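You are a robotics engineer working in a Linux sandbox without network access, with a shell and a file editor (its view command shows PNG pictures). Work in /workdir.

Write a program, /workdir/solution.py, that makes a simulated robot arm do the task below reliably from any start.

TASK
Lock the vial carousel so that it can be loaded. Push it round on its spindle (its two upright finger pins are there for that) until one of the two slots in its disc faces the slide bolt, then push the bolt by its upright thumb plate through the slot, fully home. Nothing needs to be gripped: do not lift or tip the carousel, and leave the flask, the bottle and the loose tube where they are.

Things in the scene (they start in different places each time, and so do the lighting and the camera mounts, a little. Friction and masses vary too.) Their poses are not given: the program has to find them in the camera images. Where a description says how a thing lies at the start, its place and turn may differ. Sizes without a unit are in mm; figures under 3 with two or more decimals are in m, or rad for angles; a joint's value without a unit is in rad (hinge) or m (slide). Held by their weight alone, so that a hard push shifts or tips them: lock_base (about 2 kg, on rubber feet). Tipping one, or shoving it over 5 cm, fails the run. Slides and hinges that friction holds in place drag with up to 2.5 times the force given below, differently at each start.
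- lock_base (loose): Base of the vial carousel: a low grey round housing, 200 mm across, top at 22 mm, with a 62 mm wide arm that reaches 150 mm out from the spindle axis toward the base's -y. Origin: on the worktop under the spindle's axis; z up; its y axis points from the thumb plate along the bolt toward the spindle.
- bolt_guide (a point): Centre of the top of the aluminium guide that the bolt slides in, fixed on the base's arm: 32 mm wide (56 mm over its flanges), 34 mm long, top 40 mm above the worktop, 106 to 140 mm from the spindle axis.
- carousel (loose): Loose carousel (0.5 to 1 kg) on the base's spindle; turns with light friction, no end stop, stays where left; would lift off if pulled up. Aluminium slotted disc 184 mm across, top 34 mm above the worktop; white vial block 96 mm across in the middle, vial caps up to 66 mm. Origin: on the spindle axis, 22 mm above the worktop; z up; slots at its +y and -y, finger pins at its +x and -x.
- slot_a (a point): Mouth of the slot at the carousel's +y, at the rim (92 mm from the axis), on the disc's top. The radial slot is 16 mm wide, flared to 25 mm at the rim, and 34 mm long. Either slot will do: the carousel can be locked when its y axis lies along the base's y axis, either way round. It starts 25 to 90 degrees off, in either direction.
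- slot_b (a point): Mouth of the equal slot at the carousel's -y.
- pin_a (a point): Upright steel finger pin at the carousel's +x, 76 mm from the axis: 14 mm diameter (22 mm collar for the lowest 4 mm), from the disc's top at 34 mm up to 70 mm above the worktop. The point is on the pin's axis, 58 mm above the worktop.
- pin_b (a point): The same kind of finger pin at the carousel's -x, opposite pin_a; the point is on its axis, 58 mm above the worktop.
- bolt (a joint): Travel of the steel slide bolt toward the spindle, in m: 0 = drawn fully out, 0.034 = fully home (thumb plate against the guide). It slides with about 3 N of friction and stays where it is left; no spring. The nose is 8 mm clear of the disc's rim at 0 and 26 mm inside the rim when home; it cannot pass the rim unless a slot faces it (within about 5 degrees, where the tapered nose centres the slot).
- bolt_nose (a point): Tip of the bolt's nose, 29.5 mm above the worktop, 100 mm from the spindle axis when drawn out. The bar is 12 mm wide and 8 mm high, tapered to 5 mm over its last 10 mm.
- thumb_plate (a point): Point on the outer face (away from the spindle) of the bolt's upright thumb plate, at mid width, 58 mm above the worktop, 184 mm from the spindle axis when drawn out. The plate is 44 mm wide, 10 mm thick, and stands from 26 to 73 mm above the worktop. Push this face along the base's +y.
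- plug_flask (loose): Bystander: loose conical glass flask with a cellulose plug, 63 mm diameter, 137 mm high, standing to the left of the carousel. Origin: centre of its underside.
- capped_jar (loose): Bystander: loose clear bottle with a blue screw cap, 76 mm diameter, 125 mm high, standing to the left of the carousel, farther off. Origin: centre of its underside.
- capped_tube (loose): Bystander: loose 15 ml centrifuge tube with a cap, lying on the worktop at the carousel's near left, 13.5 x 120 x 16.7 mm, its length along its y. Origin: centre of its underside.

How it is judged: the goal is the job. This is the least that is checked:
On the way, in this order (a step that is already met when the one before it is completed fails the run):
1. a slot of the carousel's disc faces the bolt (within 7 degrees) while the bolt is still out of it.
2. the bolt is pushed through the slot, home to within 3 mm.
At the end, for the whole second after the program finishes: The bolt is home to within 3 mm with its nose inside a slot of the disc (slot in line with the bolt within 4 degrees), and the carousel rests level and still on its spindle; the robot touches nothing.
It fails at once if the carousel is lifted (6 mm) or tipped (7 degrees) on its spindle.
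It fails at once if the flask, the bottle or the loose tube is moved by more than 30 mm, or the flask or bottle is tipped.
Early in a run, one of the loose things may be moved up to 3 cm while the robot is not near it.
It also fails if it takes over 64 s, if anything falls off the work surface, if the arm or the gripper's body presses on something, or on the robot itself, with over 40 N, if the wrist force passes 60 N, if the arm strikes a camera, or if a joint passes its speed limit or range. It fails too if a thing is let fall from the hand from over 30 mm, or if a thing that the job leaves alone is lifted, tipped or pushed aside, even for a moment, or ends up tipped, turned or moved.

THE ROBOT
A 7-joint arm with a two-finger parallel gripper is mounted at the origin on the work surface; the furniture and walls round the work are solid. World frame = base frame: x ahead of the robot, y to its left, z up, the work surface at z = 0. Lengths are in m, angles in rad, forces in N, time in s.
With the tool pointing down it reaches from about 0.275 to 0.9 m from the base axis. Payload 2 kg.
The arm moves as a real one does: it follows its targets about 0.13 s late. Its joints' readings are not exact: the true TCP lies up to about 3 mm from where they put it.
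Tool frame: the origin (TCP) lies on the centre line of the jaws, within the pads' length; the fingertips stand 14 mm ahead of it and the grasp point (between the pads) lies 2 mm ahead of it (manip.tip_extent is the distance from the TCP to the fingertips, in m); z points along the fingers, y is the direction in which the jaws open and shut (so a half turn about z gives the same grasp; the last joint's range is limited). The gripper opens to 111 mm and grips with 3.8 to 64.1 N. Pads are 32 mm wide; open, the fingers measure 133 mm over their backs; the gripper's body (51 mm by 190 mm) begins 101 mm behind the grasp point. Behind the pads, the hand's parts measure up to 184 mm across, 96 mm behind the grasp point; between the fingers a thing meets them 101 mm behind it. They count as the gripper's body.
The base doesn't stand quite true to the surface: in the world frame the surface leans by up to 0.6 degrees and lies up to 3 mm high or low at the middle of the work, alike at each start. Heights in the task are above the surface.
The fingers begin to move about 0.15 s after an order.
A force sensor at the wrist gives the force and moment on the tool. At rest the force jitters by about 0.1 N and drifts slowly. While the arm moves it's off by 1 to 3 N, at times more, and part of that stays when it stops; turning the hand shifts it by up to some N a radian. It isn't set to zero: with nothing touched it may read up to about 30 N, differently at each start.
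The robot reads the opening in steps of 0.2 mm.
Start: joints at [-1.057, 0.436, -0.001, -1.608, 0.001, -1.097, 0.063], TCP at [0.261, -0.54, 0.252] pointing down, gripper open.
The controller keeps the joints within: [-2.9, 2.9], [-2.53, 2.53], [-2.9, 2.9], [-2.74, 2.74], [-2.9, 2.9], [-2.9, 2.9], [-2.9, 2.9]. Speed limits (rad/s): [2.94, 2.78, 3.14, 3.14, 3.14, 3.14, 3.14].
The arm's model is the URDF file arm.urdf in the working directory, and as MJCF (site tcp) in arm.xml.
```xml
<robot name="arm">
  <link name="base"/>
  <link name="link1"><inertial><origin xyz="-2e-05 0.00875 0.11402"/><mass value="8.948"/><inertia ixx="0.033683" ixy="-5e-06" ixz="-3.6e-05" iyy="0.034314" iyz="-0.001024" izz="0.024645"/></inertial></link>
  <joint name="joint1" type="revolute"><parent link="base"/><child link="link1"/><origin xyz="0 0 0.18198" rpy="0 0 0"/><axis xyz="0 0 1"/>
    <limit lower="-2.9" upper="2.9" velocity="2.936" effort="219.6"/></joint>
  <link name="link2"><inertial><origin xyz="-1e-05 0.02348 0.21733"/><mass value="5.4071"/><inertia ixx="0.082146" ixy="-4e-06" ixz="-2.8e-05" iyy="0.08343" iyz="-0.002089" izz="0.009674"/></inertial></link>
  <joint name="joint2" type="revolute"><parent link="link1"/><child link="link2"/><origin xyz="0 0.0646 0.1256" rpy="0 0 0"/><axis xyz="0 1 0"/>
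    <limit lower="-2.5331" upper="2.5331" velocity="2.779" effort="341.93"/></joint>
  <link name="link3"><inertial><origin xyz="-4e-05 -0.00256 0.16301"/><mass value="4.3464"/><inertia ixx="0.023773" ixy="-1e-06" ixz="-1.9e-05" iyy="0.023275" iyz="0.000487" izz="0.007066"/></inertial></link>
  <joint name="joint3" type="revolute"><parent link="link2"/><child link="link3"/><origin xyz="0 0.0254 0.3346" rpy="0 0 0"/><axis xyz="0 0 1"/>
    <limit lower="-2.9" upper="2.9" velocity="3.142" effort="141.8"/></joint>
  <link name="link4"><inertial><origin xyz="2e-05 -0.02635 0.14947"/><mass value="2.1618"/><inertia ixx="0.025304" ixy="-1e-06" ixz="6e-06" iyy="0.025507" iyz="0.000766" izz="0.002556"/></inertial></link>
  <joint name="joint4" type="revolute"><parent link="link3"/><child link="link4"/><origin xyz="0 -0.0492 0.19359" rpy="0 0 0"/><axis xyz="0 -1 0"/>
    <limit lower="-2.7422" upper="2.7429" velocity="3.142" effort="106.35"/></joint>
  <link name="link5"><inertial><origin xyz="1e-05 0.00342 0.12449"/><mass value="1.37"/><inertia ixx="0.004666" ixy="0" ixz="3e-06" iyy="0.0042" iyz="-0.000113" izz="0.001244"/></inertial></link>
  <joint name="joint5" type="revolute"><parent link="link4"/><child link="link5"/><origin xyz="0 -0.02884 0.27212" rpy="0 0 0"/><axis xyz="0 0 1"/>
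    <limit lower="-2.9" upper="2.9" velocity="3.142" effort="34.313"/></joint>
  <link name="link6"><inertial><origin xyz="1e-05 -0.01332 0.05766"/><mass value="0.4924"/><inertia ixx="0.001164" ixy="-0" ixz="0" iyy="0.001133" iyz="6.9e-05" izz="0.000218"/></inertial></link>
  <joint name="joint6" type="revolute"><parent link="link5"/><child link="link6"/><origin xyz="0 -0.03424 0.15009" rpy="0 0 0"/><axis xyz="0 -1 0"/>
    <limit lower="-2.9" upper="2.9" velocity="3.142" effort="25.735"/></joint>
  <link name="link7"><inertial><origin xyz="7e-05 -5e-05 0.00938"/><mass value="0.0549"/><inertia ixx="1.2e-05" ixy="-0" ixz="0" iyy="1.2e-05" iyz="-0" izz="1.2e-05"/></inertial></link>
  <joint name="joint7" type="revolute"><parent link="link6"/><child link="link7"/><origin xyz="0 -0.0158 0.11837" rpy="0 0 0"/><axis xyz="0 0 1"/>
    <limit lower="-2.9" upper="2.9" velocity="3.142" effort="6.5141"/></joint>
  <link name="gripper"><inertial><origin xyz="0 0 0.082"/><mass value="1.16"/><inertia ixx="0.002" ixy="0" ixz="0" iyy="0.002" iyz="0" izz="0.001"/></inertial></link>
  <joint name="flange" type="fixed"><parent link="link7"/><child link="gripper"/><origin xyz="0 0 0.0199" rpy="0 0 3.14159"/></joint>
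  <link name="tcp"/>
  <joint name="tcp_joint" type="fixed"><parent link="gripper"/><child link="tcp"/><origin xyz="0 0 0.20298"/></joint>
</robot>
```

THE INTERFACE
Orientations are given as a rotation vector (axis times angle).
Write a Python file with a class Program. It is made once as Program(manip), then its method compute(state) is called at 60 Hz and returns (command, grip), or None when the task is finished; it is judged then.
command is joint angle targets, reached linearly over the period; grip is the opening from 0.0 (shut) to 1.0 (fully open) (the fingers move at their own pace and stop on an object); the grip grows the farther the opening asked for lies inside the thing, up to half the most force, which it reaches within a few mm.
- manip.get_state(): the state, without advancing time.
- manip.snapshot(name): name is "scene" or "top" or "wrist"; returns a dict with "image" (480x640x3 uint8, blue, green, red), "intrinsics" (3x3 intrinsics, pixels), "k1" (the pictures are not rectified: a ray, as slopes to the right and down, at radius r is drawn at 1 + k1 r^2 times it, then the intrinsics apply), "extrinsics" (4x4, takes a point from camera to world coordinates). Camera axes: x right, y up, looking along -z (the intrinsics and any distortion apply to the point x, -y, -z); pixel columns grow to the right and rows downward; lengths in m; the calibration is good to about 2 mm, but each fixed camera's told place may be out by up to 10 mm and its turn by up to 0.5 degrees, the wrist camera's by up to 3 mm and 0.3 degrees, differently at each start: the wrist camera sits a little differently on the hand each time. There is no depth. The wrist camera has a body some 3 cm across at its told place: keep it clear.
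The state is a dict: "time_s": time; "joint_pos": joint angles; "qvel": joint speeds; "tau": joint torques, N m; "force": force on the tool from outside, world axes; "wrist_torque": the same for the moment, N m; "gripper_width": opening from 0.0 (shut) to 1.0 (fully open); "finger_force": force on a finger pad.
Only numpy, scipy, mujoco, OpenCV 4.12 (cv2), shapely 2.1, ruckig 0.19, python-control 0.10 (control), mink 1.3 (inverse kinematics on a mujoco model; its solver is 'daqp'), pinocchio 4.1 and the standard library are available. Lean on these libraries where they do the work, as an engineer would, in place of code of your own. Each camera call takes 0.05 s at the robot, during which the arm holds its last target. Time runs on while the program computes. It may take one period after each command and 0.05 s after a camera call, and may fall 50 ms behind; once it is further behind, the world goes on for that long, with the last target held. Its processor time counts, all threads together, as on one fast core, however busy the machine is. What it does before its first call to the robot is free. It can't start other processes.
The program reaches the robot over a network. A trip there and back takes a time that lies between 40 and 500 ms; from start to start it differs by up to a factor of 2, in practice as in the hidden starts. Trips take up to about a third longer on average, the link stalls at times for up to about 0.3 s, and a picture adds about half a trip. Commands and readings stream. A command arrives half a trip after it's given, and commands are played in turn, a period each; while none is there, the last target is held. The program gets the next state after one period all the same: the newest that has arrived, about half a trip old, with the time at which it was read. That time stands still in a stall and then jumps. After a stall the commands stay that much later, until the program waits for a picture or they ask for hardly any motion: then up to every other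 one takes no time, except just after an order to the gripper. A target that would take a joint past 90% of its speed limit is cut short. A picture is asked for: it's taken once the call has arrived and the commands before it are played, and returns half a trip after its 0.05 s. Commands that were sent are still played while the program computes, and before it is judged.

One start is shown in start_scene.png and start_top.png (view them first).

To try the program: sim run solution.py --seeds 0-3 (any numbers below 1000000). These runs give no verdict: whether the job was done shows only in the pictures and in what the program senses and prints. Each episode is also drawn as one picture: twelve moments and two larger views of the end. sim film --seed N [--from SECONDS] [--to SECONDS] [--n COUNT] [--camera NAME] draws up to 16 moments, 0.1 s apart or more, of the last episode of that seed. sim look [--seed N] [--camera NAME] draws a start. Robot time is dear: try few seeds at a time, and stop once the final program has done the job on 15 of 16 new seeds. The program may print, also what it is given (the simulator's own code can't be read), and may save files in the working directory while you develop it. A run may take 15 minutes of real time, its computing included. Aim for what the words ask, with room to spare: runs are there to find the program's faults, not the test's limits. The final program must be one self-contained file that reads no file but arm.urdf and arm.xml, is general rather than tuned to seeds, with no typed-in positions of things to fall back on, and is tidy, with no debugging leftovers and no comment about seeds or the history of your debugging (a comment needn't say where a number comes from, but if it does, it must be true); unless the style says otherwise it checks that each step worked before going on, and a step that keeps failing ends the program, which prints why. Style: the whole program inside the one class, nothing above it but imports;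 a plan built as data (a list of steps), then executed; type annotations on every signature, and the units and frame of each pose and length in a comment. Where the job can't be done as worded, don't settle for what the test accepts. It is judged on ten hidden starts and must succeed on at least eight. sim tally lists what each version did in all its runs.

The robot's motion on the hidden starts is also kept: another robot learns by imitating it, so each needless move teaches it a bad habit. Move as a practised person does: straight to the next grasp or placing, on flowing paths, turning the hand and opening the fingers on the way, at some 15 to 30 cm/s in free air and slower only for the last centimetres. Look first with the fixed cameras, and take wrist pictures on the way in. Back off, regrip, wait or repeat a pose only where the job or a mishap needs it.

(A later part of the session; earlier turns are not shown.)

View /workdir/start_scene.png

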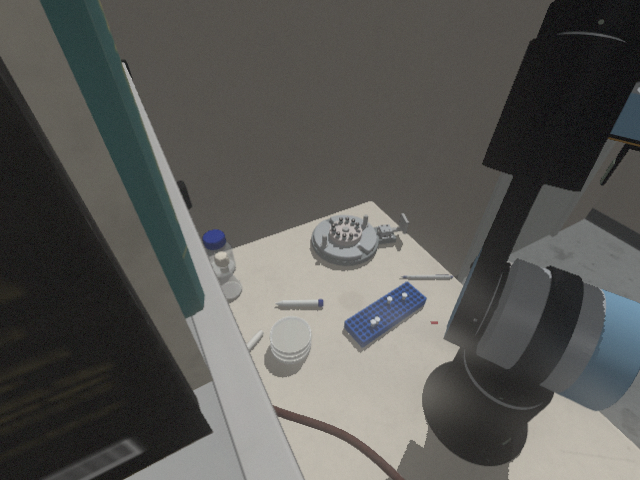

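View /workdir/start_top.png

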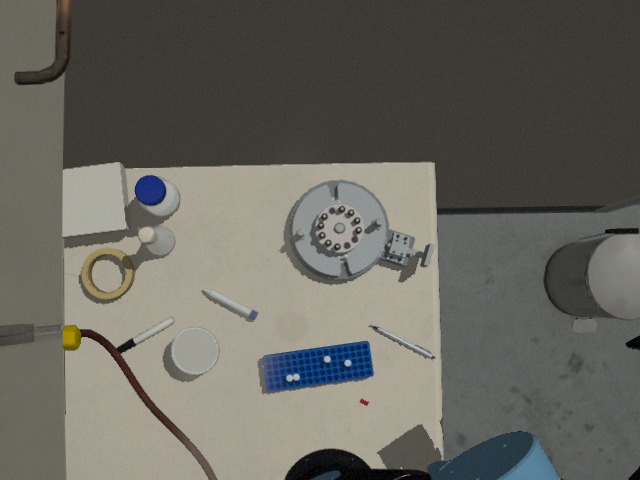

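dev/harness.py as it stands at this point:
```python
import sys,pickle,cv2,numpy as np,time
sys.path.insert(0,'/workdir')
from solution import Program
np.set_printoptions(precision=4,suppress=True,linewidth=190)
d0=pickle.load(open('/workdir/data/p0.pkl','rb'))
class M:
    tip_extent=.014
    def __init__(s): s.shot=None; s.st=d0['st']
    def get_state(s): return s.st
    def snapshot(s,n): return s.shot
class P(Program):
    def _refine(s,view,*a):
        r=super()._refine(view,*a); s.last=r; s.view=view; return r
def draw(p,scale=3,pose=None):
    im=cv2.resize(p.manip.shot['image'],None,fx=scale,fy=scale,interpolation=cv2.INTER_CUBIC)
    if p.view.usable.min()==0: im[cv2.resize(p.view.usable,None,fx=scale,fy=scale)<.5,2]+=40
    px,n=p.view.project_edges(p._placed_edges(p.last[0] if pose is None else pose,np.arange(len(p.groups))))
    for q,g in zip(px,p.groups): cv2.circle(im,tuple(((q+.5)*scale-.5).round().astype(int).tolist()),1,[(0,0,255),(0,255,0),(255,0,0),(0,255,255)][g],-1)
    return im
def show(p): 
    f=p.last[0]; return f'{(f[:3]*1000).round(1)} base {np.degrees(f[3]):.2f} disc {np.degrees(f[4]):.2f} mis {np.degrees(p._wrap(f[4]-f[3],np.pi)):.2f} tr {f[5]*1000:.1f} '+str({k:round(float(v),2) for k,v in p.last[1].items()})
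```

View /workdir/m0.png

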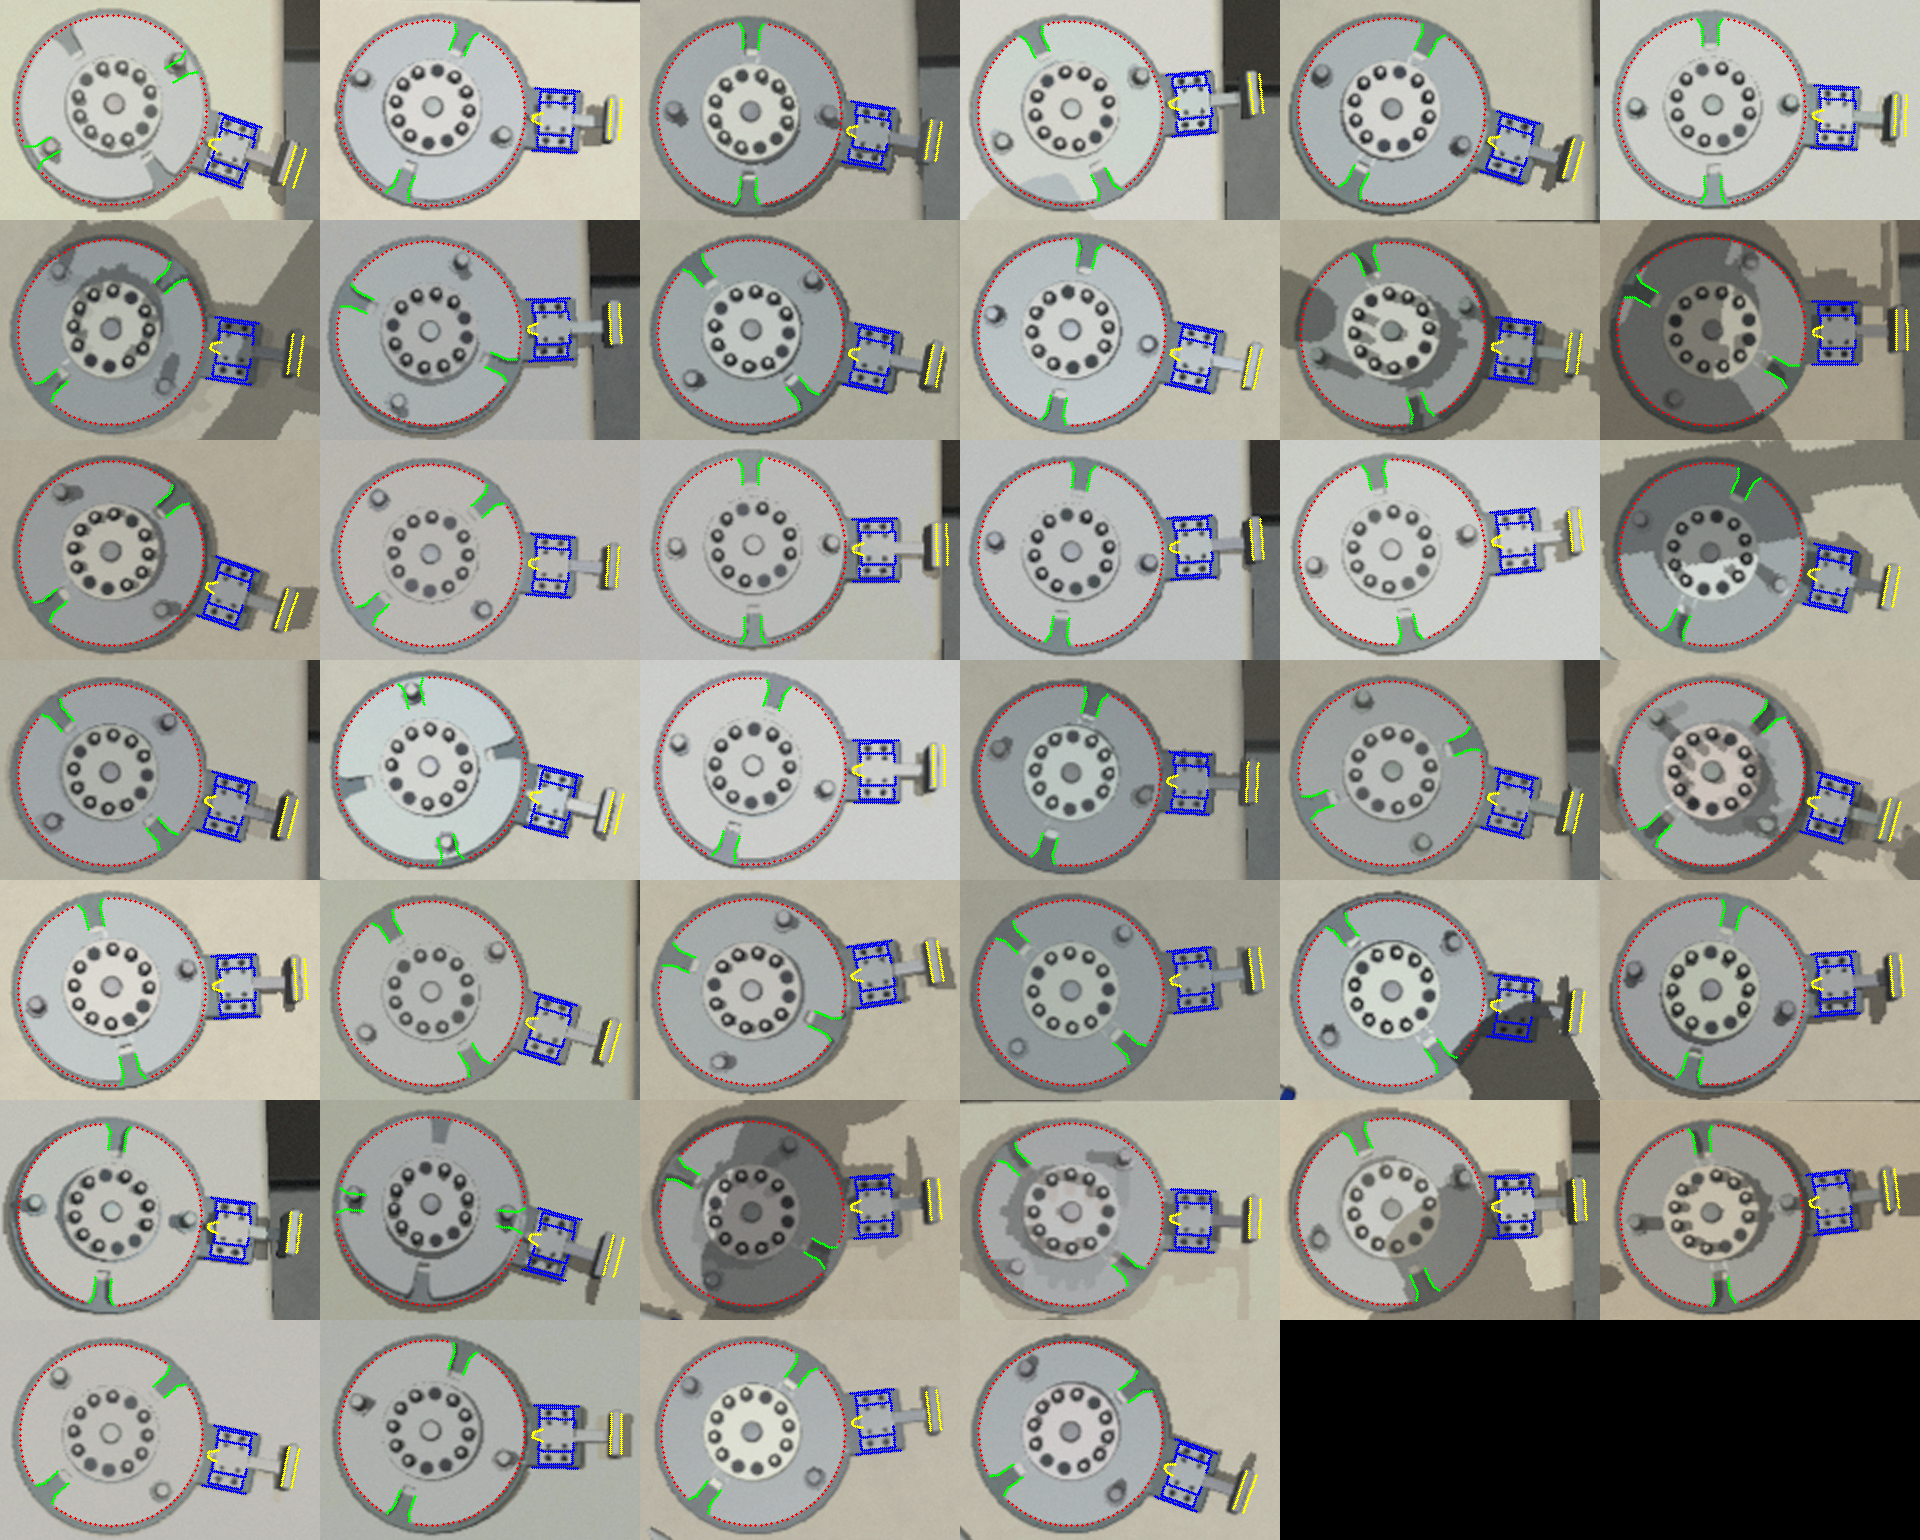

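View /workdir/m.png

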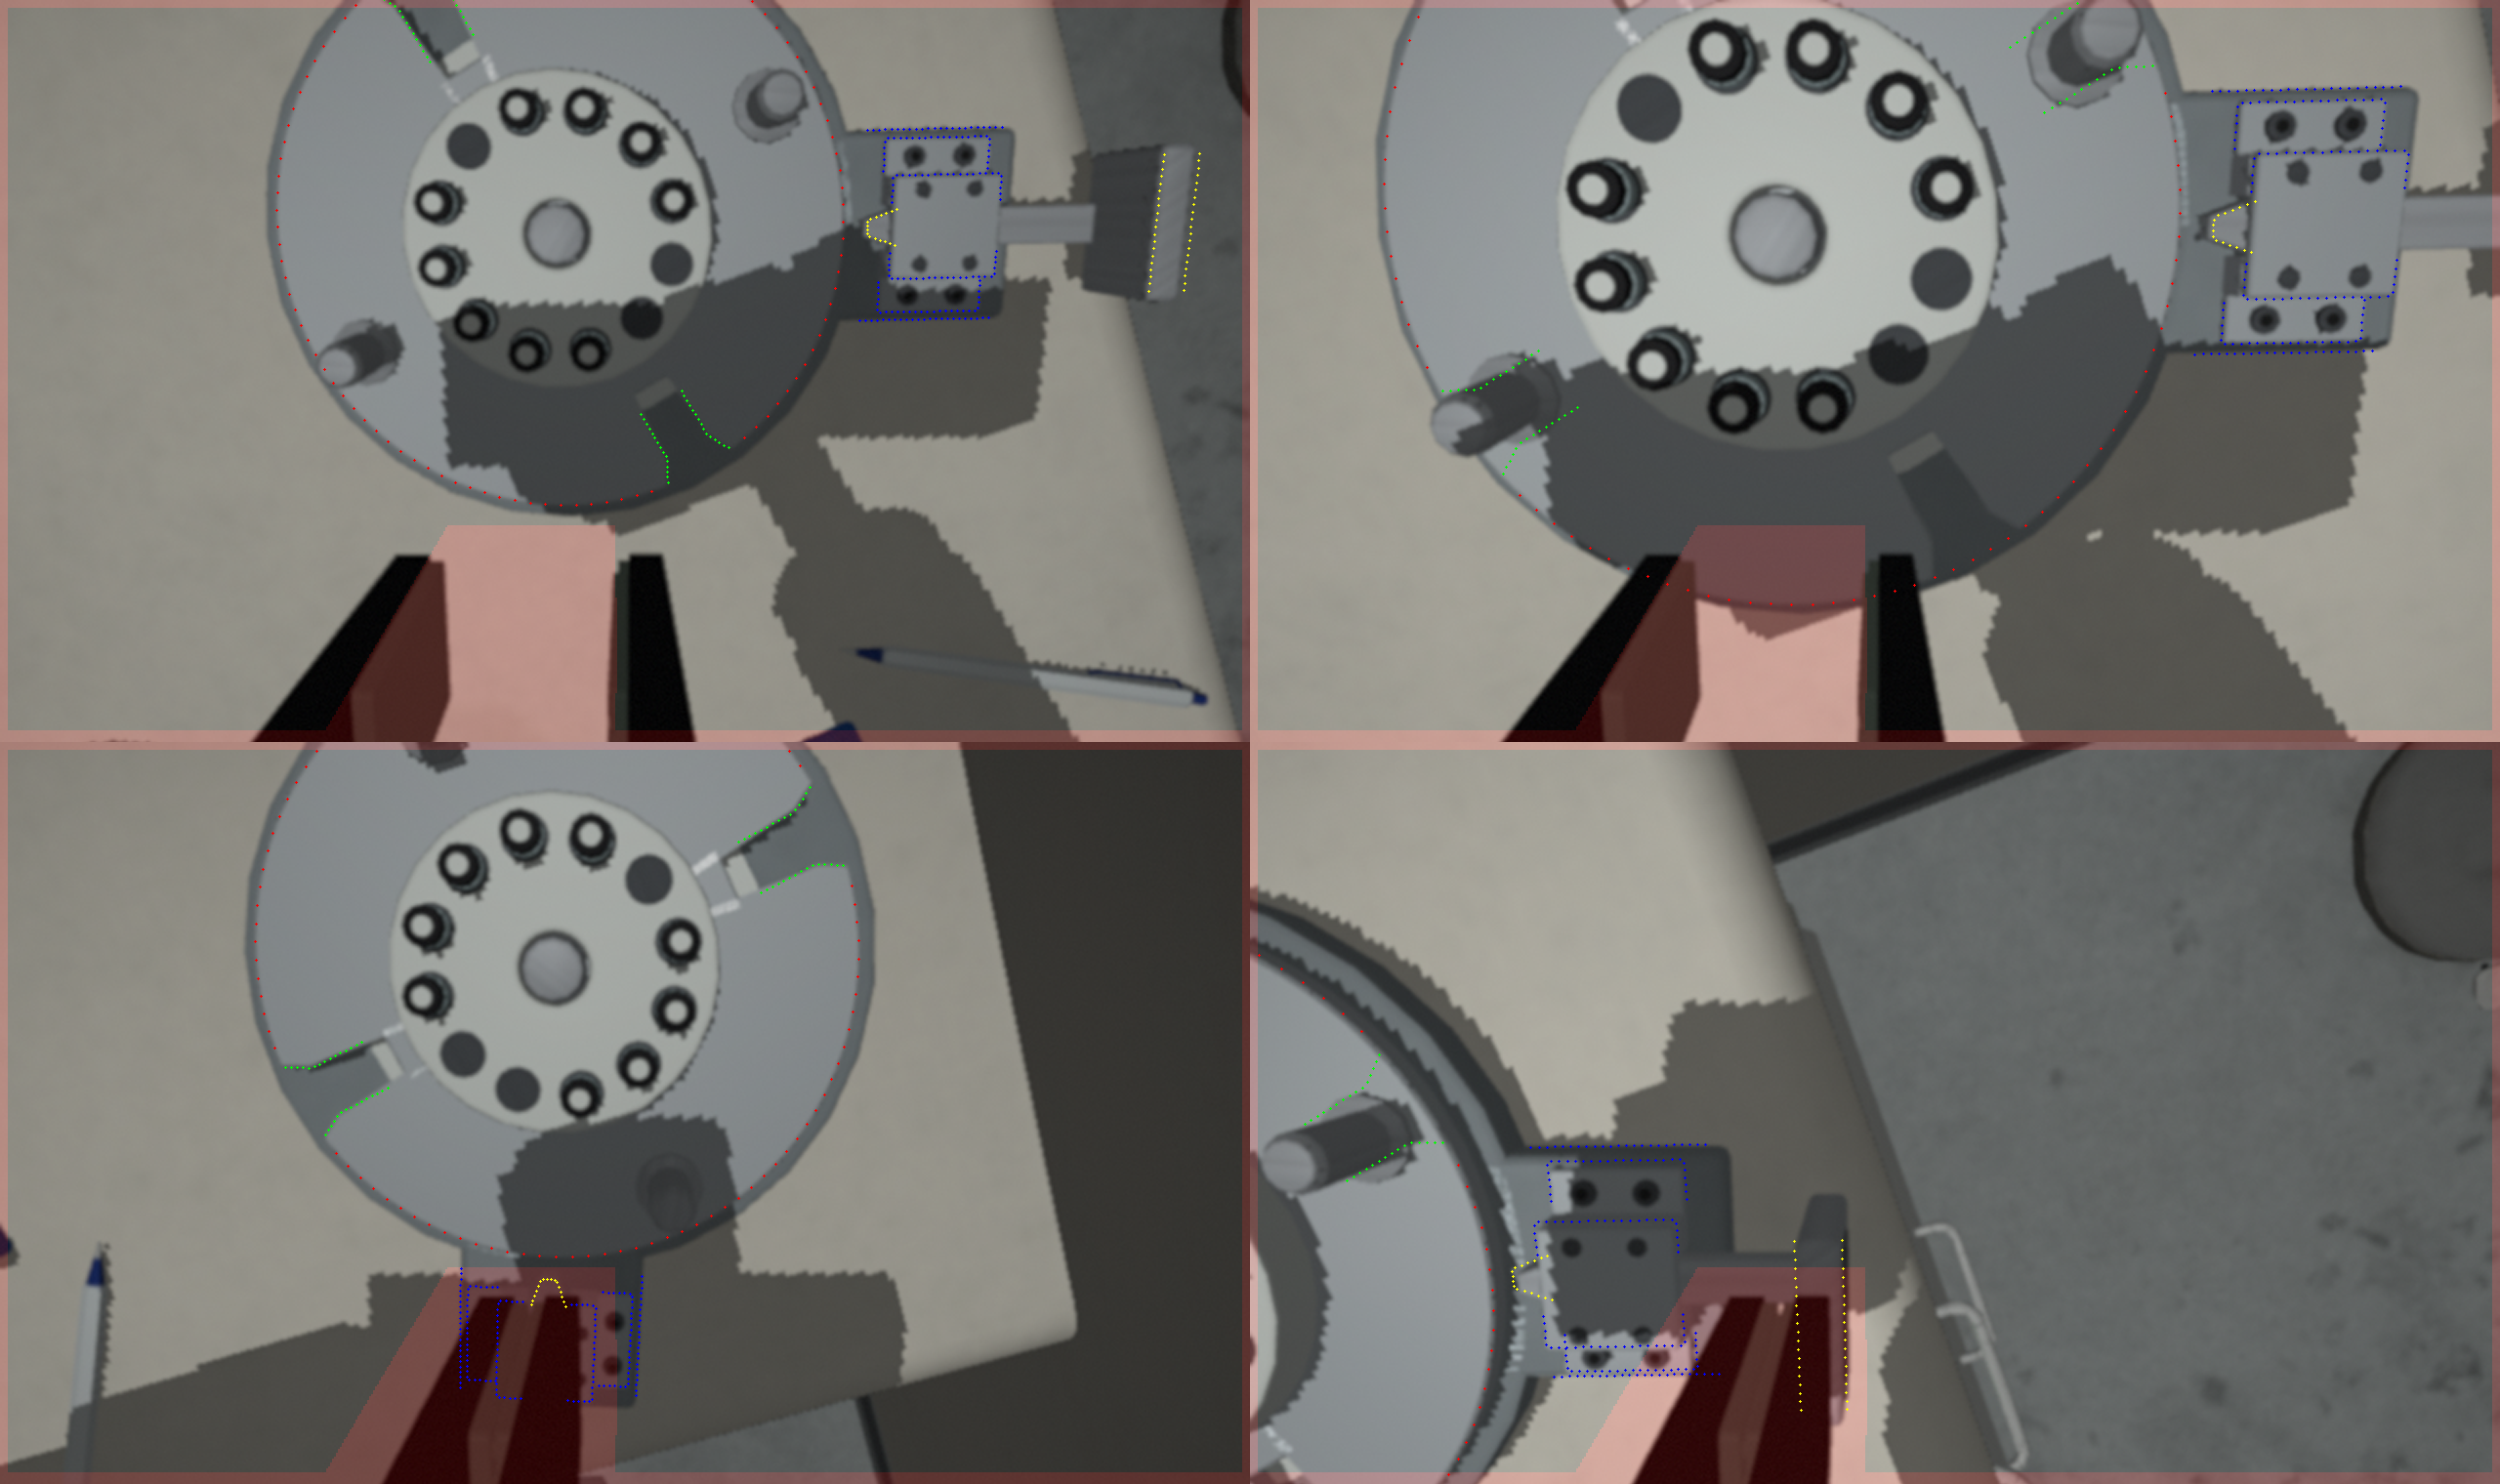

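```bash
cd /workdir; cat > dev/t_dbg.py <<'E'
from harness import *
m=M(); p=P(m); out=[]
for s in (100,119,131,103):
    m.shot=dict(d0['top'],image=cv2.imread(f'data/looks/top_{s}.png')); p._check_overview(); row=[]
    c0=p._find_disc(p.view,np.array([.55,0,0,0,0,0]),.35,.002); f=p.last[0].copy(); g=f.copy(); g[:2]=c0; g[2]=0
    c=(p.view.project(np.r_[f[:2],.034])*5).astype(int)
    for pose in (g,f): row.append(draw(p,5,pose)[c[1]-270:c[1]+270,c[0]-270:c[0]+270])
    out.append(np.vstack(row))
cv2.imwrite('m.png',np.hstack(out))
E
python dev/t_dbg.py
```

View /workdir/m.png

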